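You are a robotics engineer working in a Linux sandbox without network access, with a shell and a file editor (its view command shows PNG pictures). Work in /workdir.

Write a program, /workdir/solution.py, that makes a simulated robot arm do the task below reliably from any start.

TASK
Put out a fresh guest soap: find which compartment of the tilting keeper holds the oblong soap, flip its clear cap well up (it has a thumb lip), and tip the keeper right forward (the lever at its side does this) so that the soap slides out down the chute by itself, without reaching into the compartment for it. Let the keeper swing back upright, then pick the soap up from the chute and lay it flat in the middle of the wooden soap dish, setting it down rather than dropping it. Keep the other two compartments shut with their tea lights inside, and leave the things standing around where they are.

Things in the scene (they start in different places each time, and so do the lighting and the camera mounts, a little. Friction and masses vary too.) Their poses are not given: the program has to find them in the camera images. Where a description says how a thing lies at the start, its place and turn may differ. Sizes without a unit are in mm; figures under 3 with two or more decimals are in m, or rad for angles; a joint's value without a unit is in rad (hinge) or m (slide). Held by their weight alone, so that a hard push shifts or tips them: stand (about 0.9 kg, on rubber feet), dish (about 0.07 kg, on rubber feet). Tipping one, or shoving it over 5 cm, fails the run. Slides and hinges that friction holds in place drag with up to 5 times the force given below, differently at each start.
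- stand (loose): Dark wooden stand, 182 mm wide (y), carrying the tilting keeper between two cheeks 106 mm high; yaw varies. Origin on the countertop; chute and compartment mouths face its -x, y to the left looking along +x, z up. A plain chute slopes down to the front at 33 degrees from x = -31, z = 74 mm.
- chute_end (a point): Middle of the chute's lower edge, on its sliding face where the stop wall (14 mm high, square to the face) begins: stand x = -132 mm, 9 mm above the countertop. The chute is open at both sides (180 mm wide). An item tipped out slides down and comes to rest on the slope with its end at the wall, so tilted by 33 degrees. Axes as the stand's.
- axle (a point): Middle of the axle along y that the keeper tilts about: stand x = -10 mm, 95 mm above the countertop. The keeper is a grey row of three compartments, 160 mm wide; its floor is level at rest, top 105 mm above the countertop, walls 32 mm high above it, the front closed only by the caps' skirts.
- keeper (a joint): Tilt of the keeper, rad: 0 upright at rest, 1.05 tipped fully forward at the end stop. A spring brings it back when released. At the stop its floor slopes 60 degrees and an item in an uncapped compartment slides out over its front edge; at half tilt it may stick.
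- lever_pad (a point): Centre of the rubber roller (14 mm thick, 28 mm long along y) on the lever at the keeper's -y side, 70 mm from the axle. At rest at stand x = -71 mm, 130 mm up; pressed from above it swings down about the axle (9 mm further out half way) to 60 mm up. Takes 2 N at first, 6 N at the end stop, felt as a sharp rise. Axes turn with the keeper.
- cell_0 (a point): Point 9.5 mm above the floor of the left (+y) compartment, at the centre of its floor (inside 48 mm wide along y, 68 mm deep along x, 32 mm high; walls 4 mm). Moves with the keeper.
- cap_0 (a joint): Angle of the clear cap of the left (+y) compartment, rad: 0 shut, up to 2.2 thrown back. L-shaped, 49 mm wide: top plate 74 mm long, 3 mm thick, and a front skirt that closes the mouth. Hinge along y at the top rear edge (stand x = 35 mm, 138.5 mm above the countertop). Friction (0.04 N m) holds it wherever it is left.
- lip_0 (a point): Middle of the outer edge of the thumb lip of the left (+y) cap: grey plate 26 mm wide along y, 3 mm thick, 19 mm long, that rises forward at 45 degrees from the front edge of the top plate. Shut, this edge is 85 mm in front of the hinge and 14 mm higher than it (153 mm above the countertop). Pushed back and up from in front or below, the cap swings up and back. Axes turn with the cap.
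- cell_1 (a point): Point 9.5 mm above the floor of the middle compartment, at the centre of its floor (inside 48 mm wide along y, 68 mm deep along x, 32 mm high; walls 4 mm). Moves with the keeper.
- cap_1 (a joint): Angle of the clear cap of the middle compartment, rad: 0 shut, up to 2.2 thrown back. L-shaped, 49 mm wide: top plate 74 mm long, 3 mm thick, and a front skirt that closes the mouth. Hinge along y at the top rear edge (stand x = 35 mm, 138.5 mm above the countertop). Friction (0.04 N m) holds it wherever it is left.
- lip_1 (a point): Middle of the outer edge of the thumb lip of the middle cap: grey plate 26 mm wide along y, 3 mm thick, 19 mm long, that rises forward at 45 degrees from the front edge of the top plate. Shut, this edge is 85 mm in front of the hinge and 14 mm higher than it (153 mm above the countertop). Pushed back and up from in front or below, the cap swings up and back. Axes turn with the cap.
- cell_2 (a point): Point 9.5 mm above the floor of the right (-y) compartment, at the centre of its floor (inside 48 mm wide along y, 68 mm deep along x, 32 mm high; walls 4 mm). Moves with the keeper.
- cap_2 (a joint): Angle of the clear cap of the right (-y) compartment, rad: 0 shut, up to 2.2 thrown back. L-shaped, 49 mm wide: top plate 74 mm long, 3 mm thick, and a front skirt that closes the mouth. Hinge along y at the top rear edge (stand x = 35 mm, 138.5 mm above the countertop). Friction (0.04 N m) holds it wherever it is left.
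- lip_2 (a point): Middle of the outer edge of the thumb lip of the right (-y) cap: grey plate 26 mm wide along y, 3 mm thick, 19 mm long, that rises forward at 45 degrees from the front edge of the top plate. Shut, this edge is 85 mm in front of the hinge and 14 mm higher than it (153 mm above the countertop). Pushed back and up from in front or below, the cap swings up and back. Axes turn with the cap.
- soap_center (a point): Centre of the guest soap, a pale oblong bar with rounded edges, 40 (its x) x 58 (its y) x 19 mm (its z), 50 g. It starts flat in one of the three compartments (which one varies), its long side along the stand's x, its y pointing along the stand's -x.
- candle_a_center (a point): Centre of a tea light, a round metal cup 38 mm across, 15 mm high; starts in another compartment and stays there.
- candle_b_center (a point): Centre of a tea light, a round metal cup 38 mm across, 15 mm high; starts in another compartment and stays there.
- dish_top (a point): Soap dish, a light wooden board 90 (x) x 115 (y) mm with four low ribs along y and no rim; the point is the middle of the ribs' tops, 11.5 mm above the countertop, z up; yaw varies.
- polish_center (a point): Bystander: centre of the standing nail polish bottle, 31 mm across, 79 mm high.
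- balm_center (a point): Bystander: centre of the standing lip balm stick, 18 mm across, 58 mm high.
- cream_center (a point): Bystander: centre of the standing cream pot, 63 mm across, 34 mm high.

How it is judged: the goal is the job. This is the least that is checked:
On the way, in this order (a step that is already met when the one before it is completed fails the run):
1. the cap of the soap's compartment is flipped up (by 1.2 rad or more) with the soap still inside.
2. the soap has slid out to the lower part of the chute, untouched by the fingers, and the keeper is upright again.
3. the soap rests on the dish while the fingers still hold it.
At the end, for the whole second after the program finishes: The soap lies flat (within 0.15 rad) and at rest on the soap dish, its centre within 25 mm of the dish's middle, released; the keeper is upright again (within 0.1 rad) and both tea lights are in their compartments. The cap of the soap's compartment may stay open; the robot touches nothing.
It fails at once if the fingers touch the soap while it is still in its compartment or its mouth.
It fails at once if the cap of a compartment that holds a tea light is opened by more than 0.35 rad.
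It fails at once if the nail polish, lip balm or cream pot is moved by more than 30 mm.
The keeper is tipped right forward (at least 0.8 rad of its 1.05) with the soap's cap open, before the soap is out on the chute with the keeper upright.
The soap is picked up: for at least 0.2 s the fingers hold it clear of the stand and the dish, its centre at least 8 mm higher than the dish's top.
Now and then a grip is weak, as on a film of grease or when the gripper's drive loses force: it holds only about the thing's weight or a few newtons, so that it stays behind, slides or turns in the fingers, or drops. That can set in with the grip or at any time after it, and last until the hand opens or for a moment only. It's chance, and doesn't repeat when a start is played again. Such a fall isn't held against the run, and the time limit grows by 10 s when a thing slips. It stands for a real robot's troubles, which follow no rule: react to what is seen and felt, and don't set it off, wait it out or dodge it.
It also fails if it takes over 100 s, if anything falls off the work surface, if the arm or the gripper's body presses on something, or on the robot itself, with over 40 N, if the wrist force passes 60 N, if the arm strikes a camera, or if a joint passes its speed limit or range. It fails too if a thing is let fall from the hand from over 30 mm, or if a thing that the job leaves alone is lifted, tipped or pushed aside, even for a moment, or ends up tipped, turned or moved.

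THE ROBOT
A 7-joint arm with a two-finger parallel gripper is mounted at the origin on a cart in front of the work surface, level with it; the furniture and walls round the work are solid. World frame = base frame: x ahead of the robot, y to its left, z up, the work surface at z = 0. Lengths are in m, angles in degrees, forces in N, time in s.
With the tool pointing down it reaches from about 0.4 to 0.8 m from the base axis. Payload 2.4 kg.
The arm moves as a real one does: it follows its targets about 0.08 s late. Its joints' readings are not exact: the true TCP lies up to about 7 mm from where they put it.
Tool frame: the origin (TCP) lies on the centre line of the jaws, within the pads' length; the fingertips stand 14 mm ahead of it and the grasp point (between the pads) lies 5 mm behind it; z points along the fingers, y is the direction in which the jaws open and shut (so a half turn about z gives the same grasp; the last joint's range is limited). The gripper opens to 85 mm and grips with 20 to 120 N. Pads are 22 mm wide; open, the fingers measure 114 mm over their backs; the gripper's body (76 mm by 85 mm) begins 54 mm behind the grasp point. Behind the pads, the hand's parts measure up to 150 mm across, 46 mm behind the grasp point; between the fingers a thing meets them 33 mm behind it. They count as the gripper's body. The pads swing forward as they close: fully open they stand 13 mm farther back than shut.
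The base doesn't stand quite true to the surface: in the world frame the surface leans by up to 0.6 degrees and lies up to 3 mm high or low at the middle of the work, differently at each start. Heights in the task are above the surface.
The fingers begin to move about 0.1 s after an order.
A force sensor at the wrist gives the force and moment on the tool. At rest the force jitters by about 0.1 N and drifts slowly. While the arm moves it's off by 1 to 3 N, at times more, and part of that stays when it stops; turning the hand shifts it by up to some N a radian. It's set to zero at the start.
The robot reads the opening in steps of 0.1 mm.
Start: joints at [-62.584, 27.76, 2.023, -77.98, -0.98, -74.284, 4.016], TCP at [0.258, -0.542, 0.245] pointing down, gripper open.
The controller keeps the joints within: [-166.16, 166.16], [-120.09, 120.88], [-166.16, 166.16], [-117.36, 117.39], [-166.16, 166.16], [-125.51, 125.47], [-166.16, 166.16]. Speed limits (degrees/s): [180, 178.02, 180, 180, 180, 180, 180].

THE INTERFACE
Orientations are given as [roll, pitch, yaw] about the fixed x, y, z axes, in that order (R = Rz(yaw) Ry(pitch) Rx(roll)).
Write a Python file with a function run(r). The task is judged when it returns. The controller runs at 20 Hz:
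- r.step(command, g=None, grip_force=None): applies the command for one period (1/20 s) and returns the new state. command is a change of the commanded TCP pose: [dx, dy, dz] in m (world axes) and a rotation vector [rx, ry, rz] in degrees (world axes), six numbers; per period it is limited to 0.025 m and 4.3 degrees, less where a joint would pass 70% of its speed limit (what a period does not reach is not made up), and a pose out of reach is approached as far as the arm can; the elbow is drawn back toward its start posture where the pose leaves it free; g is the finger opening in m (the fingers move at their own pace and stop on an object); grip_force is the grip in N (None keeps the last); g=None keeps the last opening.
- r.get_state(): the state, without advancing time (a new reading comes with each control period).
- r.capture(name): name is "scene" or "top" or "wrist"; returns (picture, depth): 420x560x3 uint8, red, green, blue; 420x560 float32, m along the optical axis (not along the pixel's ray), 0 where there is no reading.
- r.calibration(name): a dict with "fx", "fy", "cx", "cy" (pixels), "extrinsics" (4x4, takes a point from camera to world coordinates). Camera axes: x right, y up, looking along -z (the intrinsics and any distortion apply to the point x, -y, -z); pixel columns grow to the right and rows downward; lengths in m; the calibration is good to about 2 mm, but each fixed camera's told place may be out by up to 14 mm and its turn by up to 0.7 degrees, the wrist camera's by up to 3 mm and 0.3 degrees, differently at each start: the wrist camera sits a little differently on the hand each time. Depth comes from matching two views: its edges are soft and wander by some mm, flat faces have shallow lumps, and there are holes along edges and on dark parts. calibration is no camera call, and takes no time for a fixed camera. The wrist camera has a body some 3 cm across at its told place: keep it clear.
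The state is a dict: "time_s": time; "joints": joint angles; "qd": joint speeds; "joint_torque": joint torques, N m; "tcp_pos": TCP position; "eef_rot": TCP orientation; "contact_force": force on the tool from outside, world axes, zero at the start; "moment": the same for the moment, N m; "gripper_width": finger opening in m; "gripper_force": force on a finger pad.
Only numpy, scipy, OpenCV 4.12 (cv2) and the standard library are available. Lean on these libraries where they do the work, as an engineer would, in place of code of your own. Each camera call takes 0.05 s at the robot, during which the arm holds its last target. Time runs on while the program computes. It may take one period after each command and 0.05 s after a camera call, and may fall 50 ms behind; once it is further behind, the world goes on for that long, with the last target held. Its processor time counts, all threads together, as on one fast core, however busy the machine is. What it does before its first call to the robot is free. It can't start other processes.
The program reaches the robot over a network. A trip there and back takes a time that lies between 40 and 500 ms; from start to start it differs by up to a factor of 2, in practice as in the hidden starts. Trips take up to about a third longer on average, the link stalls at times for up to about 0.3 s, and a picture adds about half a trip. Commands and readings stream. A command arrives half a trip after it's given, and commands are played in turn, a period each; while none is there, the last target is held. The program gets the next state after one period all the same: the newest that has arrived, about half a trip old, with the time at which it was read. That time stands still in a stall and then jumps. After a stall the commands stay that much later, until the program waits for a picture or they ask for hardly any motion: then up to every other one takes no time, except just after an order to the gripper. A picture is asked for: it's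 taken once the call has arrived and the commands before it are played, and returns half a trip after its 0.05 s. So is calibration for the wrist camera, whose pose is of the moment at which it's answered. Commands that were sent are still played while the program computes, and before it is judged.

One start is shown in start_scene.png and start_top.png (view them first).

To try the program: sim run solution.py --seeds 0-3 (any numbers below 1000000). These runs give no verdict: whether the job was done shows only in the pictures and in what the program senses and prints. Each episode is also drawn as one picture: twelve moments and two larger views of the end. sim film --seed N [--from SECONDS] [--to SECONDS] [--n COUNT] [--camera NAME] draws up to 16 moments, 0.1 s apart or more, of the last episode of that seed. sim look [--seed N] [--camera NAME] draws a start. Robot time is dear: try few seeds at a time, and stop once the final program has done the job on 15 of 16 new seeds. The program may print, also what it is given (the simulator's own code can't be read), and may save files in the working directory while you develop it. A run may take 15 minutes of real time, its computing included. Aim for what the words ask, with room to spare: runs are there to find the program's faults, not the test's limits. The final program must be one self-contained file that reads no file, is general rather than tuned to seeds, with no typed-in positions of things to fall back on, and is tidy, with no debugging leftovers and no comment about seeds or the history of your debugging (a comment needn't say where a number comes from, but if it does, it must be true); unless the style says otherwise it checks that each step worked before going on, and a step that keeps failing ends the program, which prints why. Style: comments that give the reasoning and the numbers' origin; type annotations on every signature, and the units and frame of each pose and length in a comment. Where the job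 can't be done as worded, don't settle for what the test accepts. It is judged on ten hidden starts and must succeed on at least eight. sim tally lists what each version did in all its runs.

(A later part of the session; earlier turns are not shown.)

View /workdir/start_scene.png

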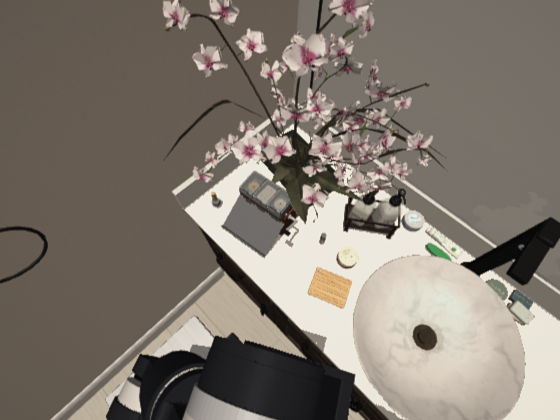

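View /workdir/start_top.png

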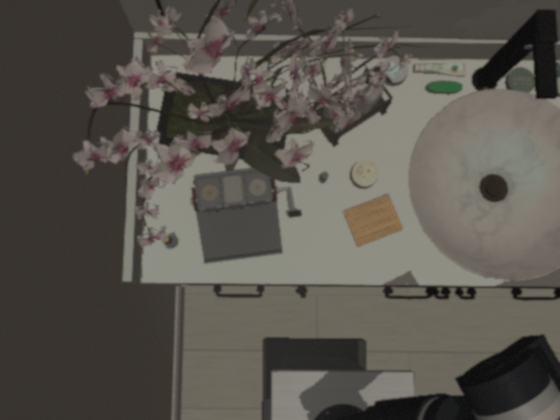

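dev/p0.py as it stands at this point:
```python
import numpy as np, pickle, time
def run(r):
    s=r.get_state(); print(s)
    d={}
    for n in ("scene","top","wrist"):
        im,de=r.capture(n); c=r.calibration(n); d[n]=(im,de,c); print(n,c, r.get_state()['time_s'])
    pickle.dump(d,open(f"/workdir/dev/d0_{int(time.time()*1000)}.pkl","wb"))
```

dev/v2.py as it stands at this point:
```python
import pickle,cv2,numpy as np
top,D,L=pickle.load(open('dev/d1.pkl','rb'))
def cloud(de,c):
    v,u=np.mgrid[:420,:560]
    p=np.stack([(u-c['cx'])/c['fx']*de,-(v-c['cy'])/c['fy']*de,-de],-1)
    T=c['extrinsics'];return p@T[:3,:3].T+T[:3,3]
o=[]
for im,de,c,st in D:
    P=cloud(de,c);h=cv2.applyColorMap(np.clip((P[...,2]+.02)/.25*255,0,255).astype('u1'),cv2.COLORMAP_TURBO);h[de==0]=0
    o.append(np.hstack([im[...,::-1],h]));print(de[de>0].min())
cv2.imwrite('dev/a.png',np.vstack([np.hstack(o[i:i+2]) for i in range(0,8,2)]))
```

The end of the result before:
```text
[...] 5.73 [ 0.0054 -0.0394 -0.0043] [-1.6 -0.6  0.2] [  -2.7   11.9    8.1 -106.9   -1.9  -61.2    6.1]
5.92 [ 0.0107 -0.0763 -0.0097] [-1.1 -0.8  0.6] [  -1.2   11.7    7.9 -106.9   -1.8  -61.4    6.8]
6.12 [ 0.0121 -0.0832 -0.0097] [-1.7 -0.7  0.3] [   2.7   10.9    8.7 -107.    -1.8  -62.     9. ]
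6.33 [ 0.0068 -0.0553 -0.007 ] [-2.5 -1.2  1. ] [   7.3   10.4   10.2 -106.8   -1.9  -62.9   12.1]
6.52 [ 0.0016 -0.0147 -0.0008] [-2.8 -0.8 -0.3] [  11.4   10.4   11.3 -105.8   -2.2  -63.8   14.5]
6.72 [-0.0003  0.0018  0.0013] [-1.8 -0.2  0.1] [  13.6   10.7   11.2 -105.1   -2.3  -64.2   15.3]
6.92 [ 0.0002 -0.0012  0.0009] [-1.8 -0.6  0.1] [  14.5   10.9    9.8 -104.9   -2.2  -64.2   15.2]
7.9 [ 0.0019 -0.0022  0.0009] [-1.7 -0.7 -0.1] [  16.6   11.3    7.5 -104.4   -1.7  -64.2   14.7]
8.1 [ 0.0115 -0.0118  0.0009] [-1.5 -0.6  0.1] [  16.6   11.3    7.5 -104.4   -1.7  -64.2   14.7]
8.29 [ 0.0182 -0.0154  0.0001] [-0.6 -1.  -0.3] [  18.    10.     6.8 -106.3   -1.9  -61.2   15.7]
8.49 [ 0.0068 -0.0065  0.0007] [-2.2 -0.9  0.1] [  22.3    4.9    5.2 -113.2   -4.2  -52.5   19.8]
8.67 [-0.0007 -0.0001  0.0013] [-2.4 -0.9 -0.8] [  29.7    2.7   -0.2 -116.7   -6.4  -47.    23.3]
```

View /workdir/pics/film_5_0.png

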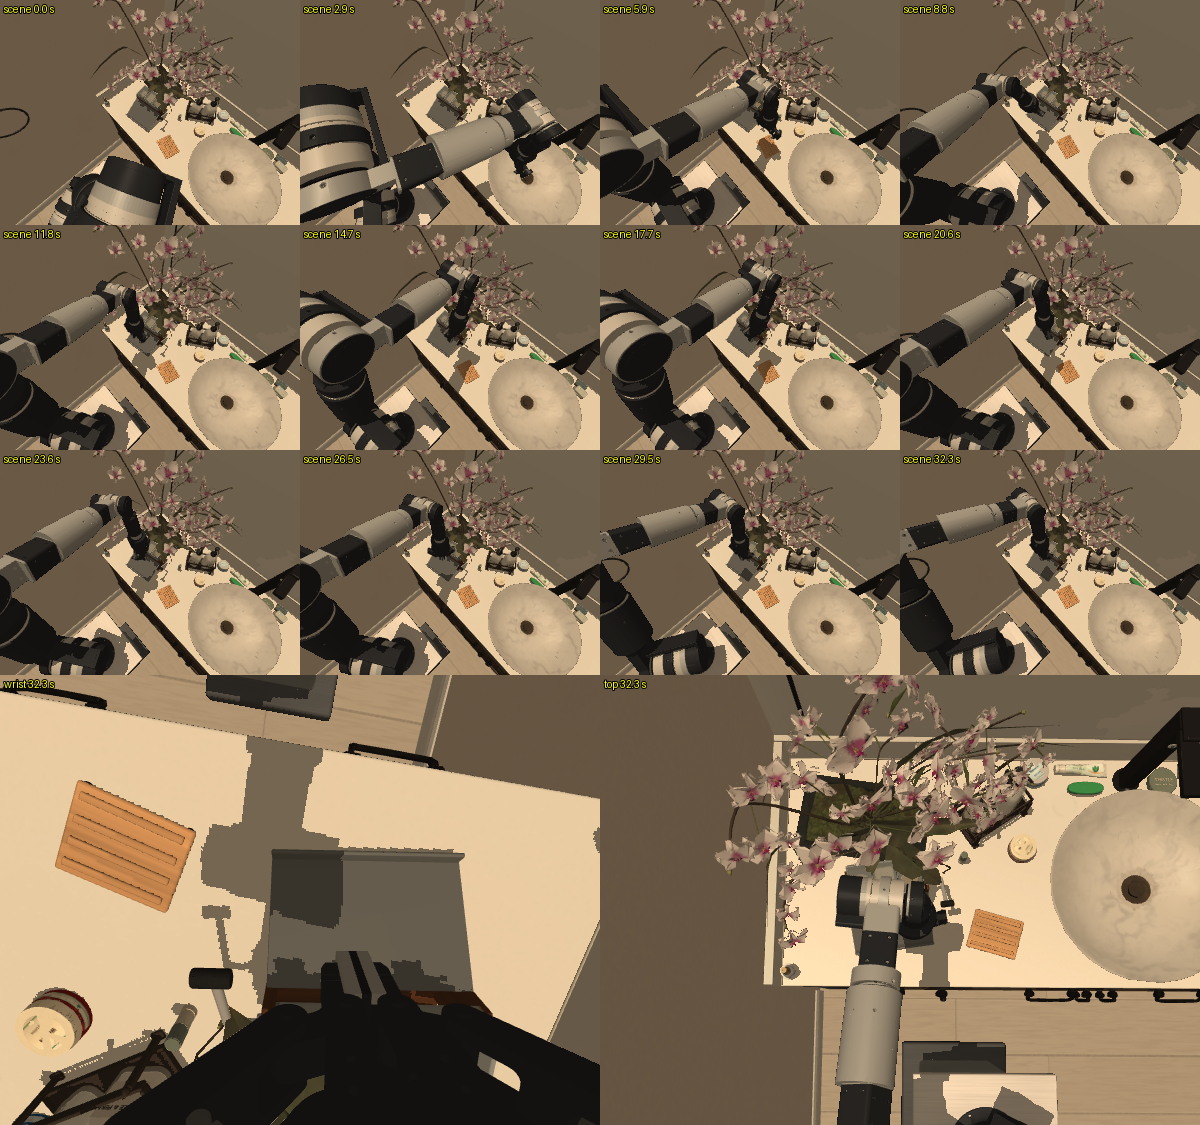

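```bash
cd /workdir; cat > dev/p0.py <<'E'
import numpy as np, pickle, time
def run(r):
    im,de=r.capture('top'); c=r.calibration('top')
    f=f"/workdir/dev/t_{int(time.time()*1000)}.pkl"
    pickle.dump((im,de,c),open(f,"wb")); print(f)
E
sim run dev/p0.py --seeds 4-23 | grep -E "seed|pkl" | paste - - 
cat > dev/v3.py <<'E'
import pickle,glob,cv2,numpy as np
def cloud(de,c):
    v,u=np.mgrid[:420,:560]
    p=np.stack([(u-c['cx'])/c['fx']*de,-(v-c['cy'])/c['fy']*de,-de],-1)
    T=c['extrinsics'];return p@T[:3,:3].T+T[:3,3]
o=[]
for f in sorted(glob.glob('dev/t_*.pkl')):
    im,de,c=pickle.load(open(f,'rb'))
    o.append(cv2.resize(im[110:300,120:430,::-1],None,fx=1.5,fy=1.5))
cv2.imwrite('dev/a.png',np.vstack([np.hstack(o[i:i+4]) for i in range(0,20,4)]))
E
python3 dev/v3.py
```

View /workdir/dev/a.png

```text
seed 4: ran (1.8 s)	    /workdir/dev/t_1799224687285.pkl
seed 5: ran (1.8 s)	    /workdir/dev/t_1799224687102.pkl
seed 6: ran (1.9 s)	    /workdir/dev/t_1799224687759.pkl
seed 7: ran (1.64 s)	    /workdir/dev/t_1799224686798.pkl
seed 8: ran (1.87 s)	    /workdir/dev/t_1799224706124.pkl
seed 9: ran (1.72 s)	    /workdir/dev/t_1799224706752.pkl
seed 10: ran (1.76 s)	    /workdir/dev/t_1799224706471.pkl
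seed 11: ran (1.72 s)	    /workdir/dev/t_1799224708796.pkl
seed 12: ran (1.66 s)	    /workdir/dev/t_1799224726434.pkl
seed 13: ran (1.86 s)	    /workdir/dev/t_1799224726467.pkl
seed 14: ran (1.67 s)	    /workdir/dev/t_1799224722790.pkl
seed 15: ran (1.9 s)	    /workdir/dev/t_1799224729938.pkl
seed 16: ran (1.9 s)	    /workdir/dev/t_1799224739163.pkl
seed 17: ran (1.89 s)	    /workdir/dev/t_1799224743251.pkl
seed 18: ran (1.79 s)	    /workdir/dev/t_1799224742035.pkl
seed 19: ran (1.91 s)	    /workdir/dev/t_1799224747340.pkl
seed 20: ran (1.69 s)	    /workdir/dev/t_1799224752458.pkl
seed 21: ran (1.69 s)	    /workdir/dev/t_1799224755554.pkl
seed 22: ran (1.64 s)	    /workdir/dev/t_1799224757074.pkl
seed 23: ran (1.66 s)	    /workdir/dev/t_1799224759281.pkl
```

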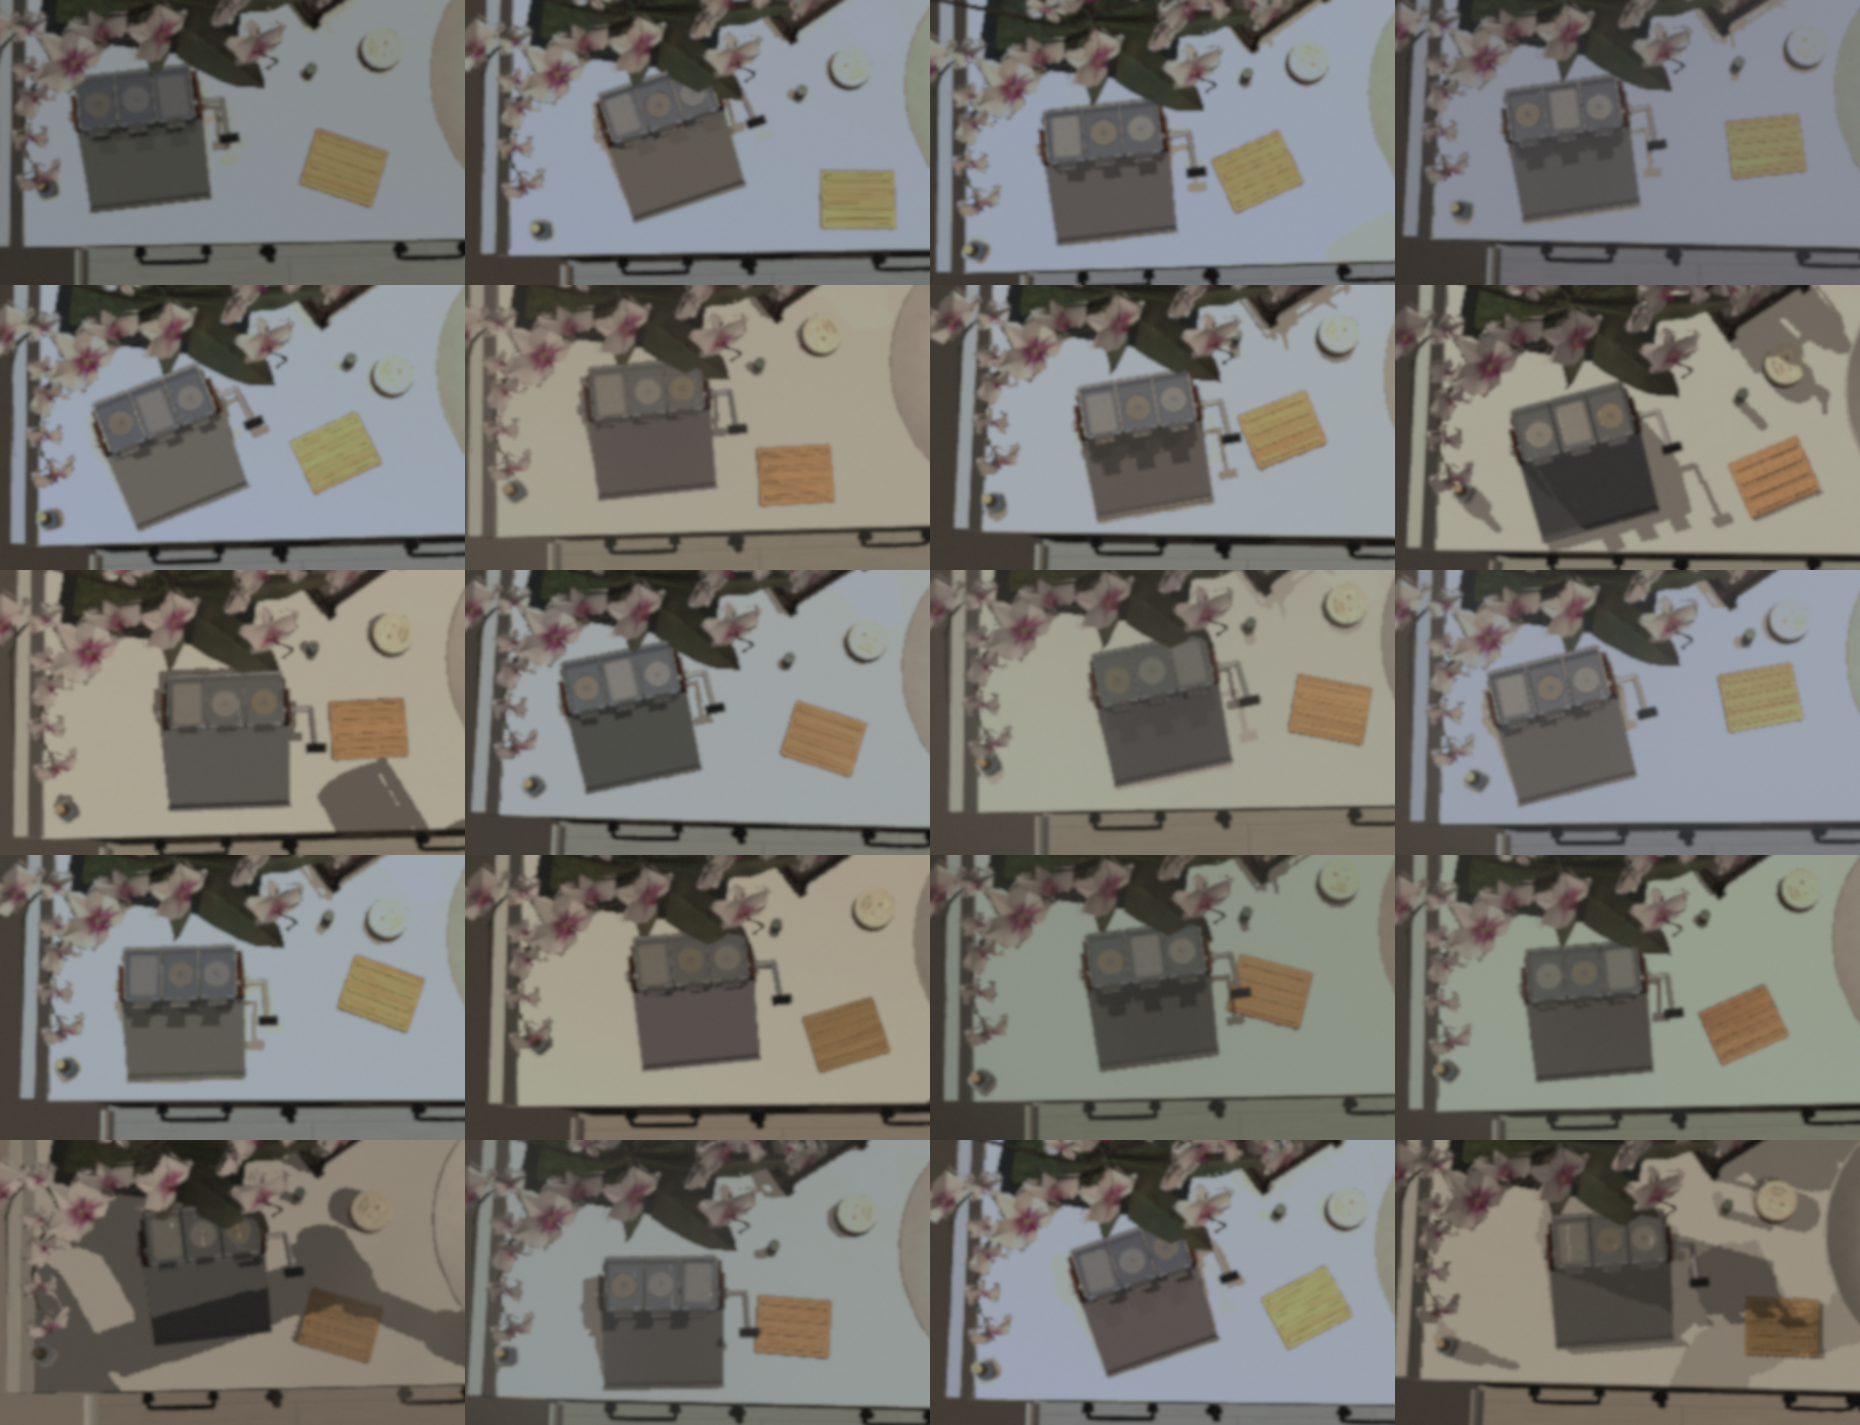

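```bash
cd /workdir; cat > dev/per.py <<'E'
import pickle,glob,cv2,numpy as np,time
from scipy.spatial.transform import Rotation as Rot
def cloud(de,c):
    v,u=np.mgrid[:420,:560]
    p=np.stack([(u-c['cx'])/c['fx']*de,-(v-c['cy'])/c['fy']*de,-de],-1)
    T=c['extrinsics'];P=p@T[:3,:3].T+T[:3,3];P[de==0]=np.nan;return P
def plane(P,tols):
    c=np.median(P,0);n=np.array([0,0,1.])
    for t in tols:
        Q=P[abs((P-c)@n)<t];c=Q.mean(0);n=np.linalg.eigh(np.cov(Q.T))[1][:,0];n*=np.sign(n[2])
    return c,n
G=.004;X0,Y0=.2,-.5
def hmap(P):
    H=np.full((190,260),-1.,'f4');i=np.round((P[:,:2]-[X0,Y0])/G).astype(int);m=(i>=0).all(1)&(i<H.shape).all(1)
    S=np.zeros(H.shape);N=S.copy();np.add.at(S,tuple(i[m].T),P[m,2]);np.add.at(N,tuple(i[m].T),1)
    return cv2.medianBlur(np.where(N>0,S/np.maximum(N,1),-1).astype('f4'),3)
def match(H,pts,yaws,tol):
    pad=50;Hp=np.pad(H,pad,constant_values=-1);best=(0,)
    M={h:(abs(Hp-h)<tol).astype('u1') for h in set(pts[:,2])}
    for y in yaws:
        o=np.round(Rot.from_euler('z',y,degrees=True).apply(pts)[:,:2]/G).astype(int)+pad
        S=np.zeros(H.shape,'u2')
        for (a,b),h in zip(o,pts[:,2]): S+=M[h][a:a+H.shape[0],b:b+H.shape[1]]
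        S=cv2.blur(S.astype('f4'),(3,3));i=np.unravel_index(S.argmax(),S.shape)
        if S[i]/len(pts)>best[0]: best=(S[i]/len(pts),X0+G*i[0],Y0+G*i[1],y)
    return best
t33=np.tan(np.radians(33))
ST=np.array([(x,y,.009+(x+.132)*t33) for x in np.arange(-.12,-.059,.012) for y in np.linspace(-.082,.082,9)]+[(x,y,.14) for x in(-.03,-.01,.01) for y in np.linspace(-.072,.072,7)]+[(x,y,0) for x in np.arange(-.13,-.08,.01) for y in(-.1,.1)]+[(-.152,y,0) for y in np.linspace(-.08,.08,9)])
DI=np.array([(x,y,.01) for x in np.linspace(-.039,.039,7) for y in np.linspace(-.051,.051,9)]+[(x,y,0) for x in(-.053,.053) for y in np.linspace(-.055,.055,9)]+[(x,y,0) for y in(-.066,.066) for x in np.linspace(-.04,.04,7)])
def top(im,de,c):
    P=cloud(de,c)[de>0];m=(abs(P[:,2])<.03)&(P[:,0]>.36)&(P[:,0]<.8)
    c0,n=plane(P[m],(.015,.008,.004,.003));P[:,2]=(P-c0)@n
    H=hmap(P);return match(H,ST,range(-60,61,3),.006),match(H,DI,range(-90,90,6),.005)
if __name__=='__main__':
  for f in sorted(glob.glob('dev/t_*.pkl')):
    t=time.time();s,d=top(*pickle.load(open(f,'rb')))
    R=Rot.from_euler('z',s[3],degrees=True);so=R.apply([[-.113,y,0] for y in(.052,0,-.052)])[:,:2]+s[1:3]
    print(np.round(s,3),np.round(d,3),'r',np.hypot(*so.T).round(3),'az-yaw',(np.degrees(np.arctan2(so[:,1],so[:,0]))-s[3]).round(),'dish in stand',R.inv().apply([d[1]-s[1],d[2]-s[2],0])[:2].round(3),round(time.time()-t,2))
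E
python3 dev/per.py
cat > dev/v4.py <<'E'
import sys;sys.path.insert(0,'dev')
from per import *
tp,D,L=pickle.load(open('dev/d1.pkl','rb'))
s,d=top(*tp);print(s,d)
out=[]
for k in (1,2,3,5,7):
    im,de,c,st=D[k];P=cloud(de,c)[de>0];C=im[de>0]
    m=(abs(P[:,2])<.02)&(P[:,0]>.36)
    c0,n=plane(P[m],(.01,.004,.002,.0015))
    o=np.array([s[1],s[2],0]);o-=n*((o-c0)@n);R=Rot.align_vectors([n],[[0,0,1]])[0]*Rot.from_euler('z',s[3],degrees=True)
    for it in range(3):
        Q=R.inv().apply(P-o);e=Q[:,2]-(.009+(Q[:,0]+.132)*t33)
        m=(Q[:,0]>-.118)&(Q[:,0]<-.06)&(abs(e)<(.015,.004,.003)[it]);mi=m&(abs(Q[:,1])<.075)
        a=np.linalg.lstsq(np.c_[np.ones(mi.sum()),Q[mi,1],Q[mi,0]+.09],e[mi],rcond=None)[0]
        lo,hi=np.percentile(Q[m&(abs(Q[:,1])<.11),1],[.5,99.5])
        o=o+R.apply([-a[0]/t33,(lo+hi)/2,0]);R=R*Rot.from_euler('z',a[1]/t33)
    print(k,o.round(4),R.as_euler('xyz',degrees=True).round(2),a.round(4),hi-lo,e[mi].std())
    Q=R.inv().apply(P-o)
    m=(abs(Q[:,0]+.071)<.015)&(abs(Q[:,1]+.13)<.035)&(abs(Q[:,2]-.13)<.015);print(' roller',np.percentile(Q[m],[3,50,97],axis=0).round(4).T.tolist())
    for y in(.052,0,-.052):
        m=(abs(Q[:,0]+.045)<.015)&(abs(Q[:,1]-y)<.025)&(abs(Q[:,2]-.155)<.009)
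        if m.sum():print(' lip',np.percentile(Q[m],[3,50,97],axis=0).round(4).T.tolist())
    m=(abs(Q[:,0]+.01)<.015)&(abs(Q[:,1])<.06)&(abs(Q[:,2]-.14)<.009);print(' cap',np.median(Q[m,2]))
    out.append((Q,C))
def draw(a,b,o,col,ar,br,S=3000):
    im=np.zeros((int((br[1]-br[0])*S),int((ar[1]-ar[0])*S),3),'u1')+60
    for t in np.arange(-.3,.3,.02):
        x=int((t-ar[0])*S);y=int((br[1]-t)*S)
        cv2.line(im,(x,0),(x,2000),(90,90,90));cv2.line(im,(0,y),(2000,y),(90,90,90))
        cv2.putText(im,f'{t*1000:.0f}',(x,12),0,.4,(255,255,255));cv2.putText(im,f'{t*1000:.0f}',(0,y),0,.4,(255,255,255))
    i=np.argsort(o);u=((a-ar[0])*S).astype(int)[i];v=((br[1]-b)*S).astype(int)[i];c=col[i]
    m=(u>=0)&(v>=0)&(u<im.shape[1]-1)&(v<im.shape[0]-1)
    for du in(0,1):
      for dv in (0,1): im[v[m]+dv,u[m]+du]=c[m]
    return im
Q,C=out[1];hc=lambda z,a,b:cv2.applyColorMap(np.clip((z-a)/(b-a)*255,0,255).astype('u1')[:,None],cv2.COLORMAP_TURBO)[:,0]
m=Q[:,2]<.19
A=draw(-Q[m,1],Q[m,0],Q[m,2],hc(Q[m,2],0,.17),(-.11,.19),(-.16,.06))
m=(abs(Q[:,1])<.01)|(abs(Q[:,1]+.135)<.01)
B=draw(Q[m,0],Q[m,2],Q[m,1],hc(Q[m,1],-.2,.1),(-.2,.1),(-.02,.2))
g=[]
for k in(2,3):
  im,de,c,st=D[k];P=cloud(de,c)[de>0];T=Rot.from_euler('xyz',st['eef_rot'],degrees=True).inv().apply(P-st['tcp_pos']);m=T[:,2]<.03
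  g.append(draw(T[m,1],T[m,2],T[m,0],hc(T[m,0],-.02,.04),(-.15,.15),(-.1,.04)))
  mm=m&(T[:,2]>-.015);print(np.percentile(T[mm],[1,50,99],axis=0).round(4).T)
cv2.imwrite('dev/a.png',np.vstack([np.hstack([A,B]),np.hstack(g)]))
E
python3 dev/v4.py
```

View /workdir/dev/a.png

```text
[0.957 0.544 0.28  6.   ] [  0.964   0.456  -0.02  -18.   ] r [0.533 0.508 0.488] az-yaw [31. 26. 20.] dish in stand [-0.119 -0.289] 0.47
[ 0.924  0.548  0.22  18.   ] [ 0.871  0.416 -0.072 -6.   ] r [0.485 0.478 0.476] az-yaw [11.  5. -1.] dish in stand [-0.216 -0.237] 0.43
[0.916 0.516 0.244 3.   ] [ 0.904  0.468  0.02  18.   ] r [0.494 0.468 0.447] az-yaw [33. 28. 22.] dish in stand [-0.06  -0.221] 0.32
[0.933 0.524 0.248 9.   ] [ 0.953  0.492 -0.056 12.   ] r [0.493 0.472 0.457] az-yaw [26. 20. 14.] dish in stand [-0.079 -0.295] 0.45
[ 0.934  0.524  0.264 18.   ] [ 9.64e-01  4.68e-01 -4.00e-03  1.80e+01] r [0.488 0.475 0.468] az-yaw [17. 11.  5.] dish in stand [-0.136 -0.238] 0.38
[0.924 0.54  0.224 3.   ] [ 0.923  0.42   0.    -6.   ] r [0.503 0.48  0.461] az-yaw [29. 24. 18.] dish in stand [-0.132 -0.217] 0.48
[0.947 0.532 0.224 9.   ] [9.24e-01 5.16e-01 4.00e-03 1.80e+01] r [0.486 0.468 0.456] az-yaw [23. 17. 11.] dish in stand [-0.05  -0.215] 0.35
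[ 0.929  0.496  0.252 18.   ] [ 0.952  0.44  -0.044 18.   ] r [0.458 0.445 0.438] az-yaw [18. 11.  5.] dish in stand [-0.145 -0.264] 0.28
[0.948 0.516 0.192 0.   ] [ 0.909  0.492 -0.024 12.   ] r [0.471 0.446 0.427] az-yaw [31. 25. 19.] dish in stand [-0.024 -0.216] 0.44
[ 0.935  0.54   0.276 12.   ] [  0.942   0.468  -0.024 -18.   ] r [0.517 0.498 0.484] az-yaw [24. 18. 13.] dish in stand [-0.133 -0.278] 0.44
[ 0.969  0.544  0.196 12.   ] [  0.926   0.5    -0.068 -12.   ] r [0.478 0.467 0.461] az-yaw [16. 10.  3.] dish in stand [-0.098 -0.249] 0.46
[ 0.943  0.524  0.292 15.   ] [ 0.932  0.528 -0.016 12.   ] r [0.509 0.491 0.478] az-yaw [23. 17. 11.] dish in stand [-0.076 -0.299] 0.57
[0.931 0.508 0.236 0.   ] [  0.982   0.496  -0.064 -18.   ] r [0.489 0.46  0.436] az-yaw [36. 31. 25.] dish in stand [-0.012 -0.3  ] 0.41
[0.93  0.548 0.196 3.   ] [ 0.932  0.448 -0.032 18.   ] r [0.496 0.475 0.459] az-yaw [26. 21. 15.] dish in stand [-0.112 -0.222] 0.5
[0.941 0.524 0.2   6.   ] [  0.855   0.484   0.02  -18.   ] r [0.472 0.453 0.439] az-yaw [25. 19. 12.] dish in stand [-0.059 -0.175] 0.44
[0.943 0.54  0.244 6.   ] [9.45e-01 4.76e-01 4.00e-03 1.80e+01] r [0.509 0.487 0.469] az-yaw [28. 23. 17.] dish in stand [-0.089 -0.232] 0.45
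[0.936 0.552 0.184 6.   ] [  0.956   0.428  -0.024 -18.   ] r [0.489 0.472 0.461] az-yaw [21. 15.  9.] dish in stand [-0.145 -0.194] 0.39
[0.927 0.516 0.22  0.   ] [ 0.835  0.468  0.02  -6.   ] r [0.486 0.459 0.437] az-yaw [34. 29. 23.] dish in stand [-0.048 -0.2  ] 0.33
[ 0.957  0.536  0.212 18.   ] [ 0.911  0.48  -0.056 30.   ] r [0.471 0.464 0.463] az-yaw [11.  4. -2.] dish in stand [-0.136 -0.238] 0.32
[0.943 0.544 0.168 6.   ] [ 0.909  0.432 -0.096 -6.   ] r [0.474 0.459 0.449] az-yaw [20. 14.  7.] dish in stand [-0.139 -0.251] 0.45
(np.float32(0.90780145), np.float64(0.5720000000000001), np.float64(0.22399999999999998), 9) (np.float32(0.95555556), np.float64(0.464), np.float64(-0.02799999999999997), -18)
1 [0.5583 0.2275 0.0024] [0.74 0.43 8.82] [ 0.      0.     -0.0017] 0.1758714963385897 0.0007390002212624058
 roller [[-0.0772, -0.0694, -0.0577], [-0.1348, -0.1196, -0.108], [0.1231, 0.1357, 0.1381]]
 lip [[-0.0495, -0.041, -0.0309], [0.032, 0.0511, 0.0708], [0.1461, 0.1502, 0.1589]]
 lip [[-0.0502, -0.0451, -0.0393], [-0.0115, 0.0002, 0.0115], [0.1464, 0.1519, 0.1567]]
 lip [[-0.0493, -0.04, -0.0309], [-0.0712, -0.051, -0.031], [0.1461, 0.1494, 0.1589]]
 cap 0.14397994558595667
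2 [0.5584 0.2269 0.0015] [0.54 0.4  8.95] [0. 0. 0.] 0.17578347729439187 0.0007963885033108458
 roller [[-0.0772, -0.0705, -0.0579], [-0.1346, -0.1197, -0.1082], [0.1219, 0.1357, 0.138]]
 lip [[-0.0497, -0.0414, -0.031], [0.0314, 0.0514, 0.0708], [0.1461, 0.1505, 0.1589]]
 lip [[-0.0503, -0.0461, -0.0397], [-0.0118, 0.0003, 0.0115], [0.1465, 0.1524, 0.1565]]
 lip [[-0.0494, -0.0403, -0.0311], [-0.0718, -0.0514, -0.0314], [0.146, 0.1492, 0.1591]]
 cap 0.14381091186338793
3 [0.558  0.2272 0.001 ] [0.66 0.51 8.93] [-0.      0.      0.0008] 0.17546855498054242 0.0007579982683801948
 roller [[-0.0774, -0.0706, -0.0574], [-0.1343, -0.119, -0.1079], [0.1217, 0.1353, 0.1381]]
 lip [[-0.0494, -0.0408, -0.0311], [0.0319, 0.0515, 0.0719], [0.1461, 0.15, 0.1589]]
 lip [[-0.0502, -0.0455, -0.0394], [-0.0115, 0.0002, 0.0119], [0.1463, 0.1521, 0.1567]]
 lip [[-0.0497, -0.0402, -0.0306], [-0.0712, -0.0513, -0.031], [0.1461, 0.1495, 0.1591]]
 cap 0.14399734881778922
5 [0.5606 0.2165 0.0022] [0.61 0.16 8.84] [-0.     -0.0001 -0.0011] 0.15041976832373327 0.0007831405859239195
 roller [[-0.0769, -0.0702, -0.0578], [-0.1211, -0.1077, -0.0963], [0.1191, 0.1358, 0.138]]
 lip [[-0.0467, -0.0377, -0.0309], [0.0411, 0.0558, 0.0707], [0.146, 0.1474, 0.1575]]
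 lip [[-0.0498, -0.0443, -0.032], [-0.0234, 0.0099, 0.0236], [0.1461, 0.151, 0.1563]]
 lip [[-0.0491, -0.0411, -0.0312], [-0.0595, -0.0412, -0.0279], [0.1461, 0.1507, 0.1591]]
 cap 0.14388447951846484
7 [0.562  0.23   0.0019] [0.31 0.14 8.94] [ 0.     -0.      0.0013] 0.17567542857998983 0.0008573494310267704
 roller [[-0.0775, -0.0734, -0.0589], [-0.1335, -0.12, -0.1088], [0.1234, 0.1355, 0.1378]]
 lip [[-0.0535, -0.0336, -0.0317], [0.0567, 0.0585, 0.0632], [0.1484, 0.1561, 0.1608]]
 lip [[-0.0585, -0.0585, -0.0585], [-0.056, -0.056, -0.056], [0.1484, 0.1484, 0.1484]]
 cap 0.1474155966277174
[[-0.0508  0.0073  0.0104]
 [-0.031  -0.0011  0.0527]
 [-0.0147 -0.0053  0.0232]]
[[-0.057   0.0047  0.0092]
 [-0.0526  0.0215  0.0674]
 [-0.0148 -0.0047  0.0267]]
```

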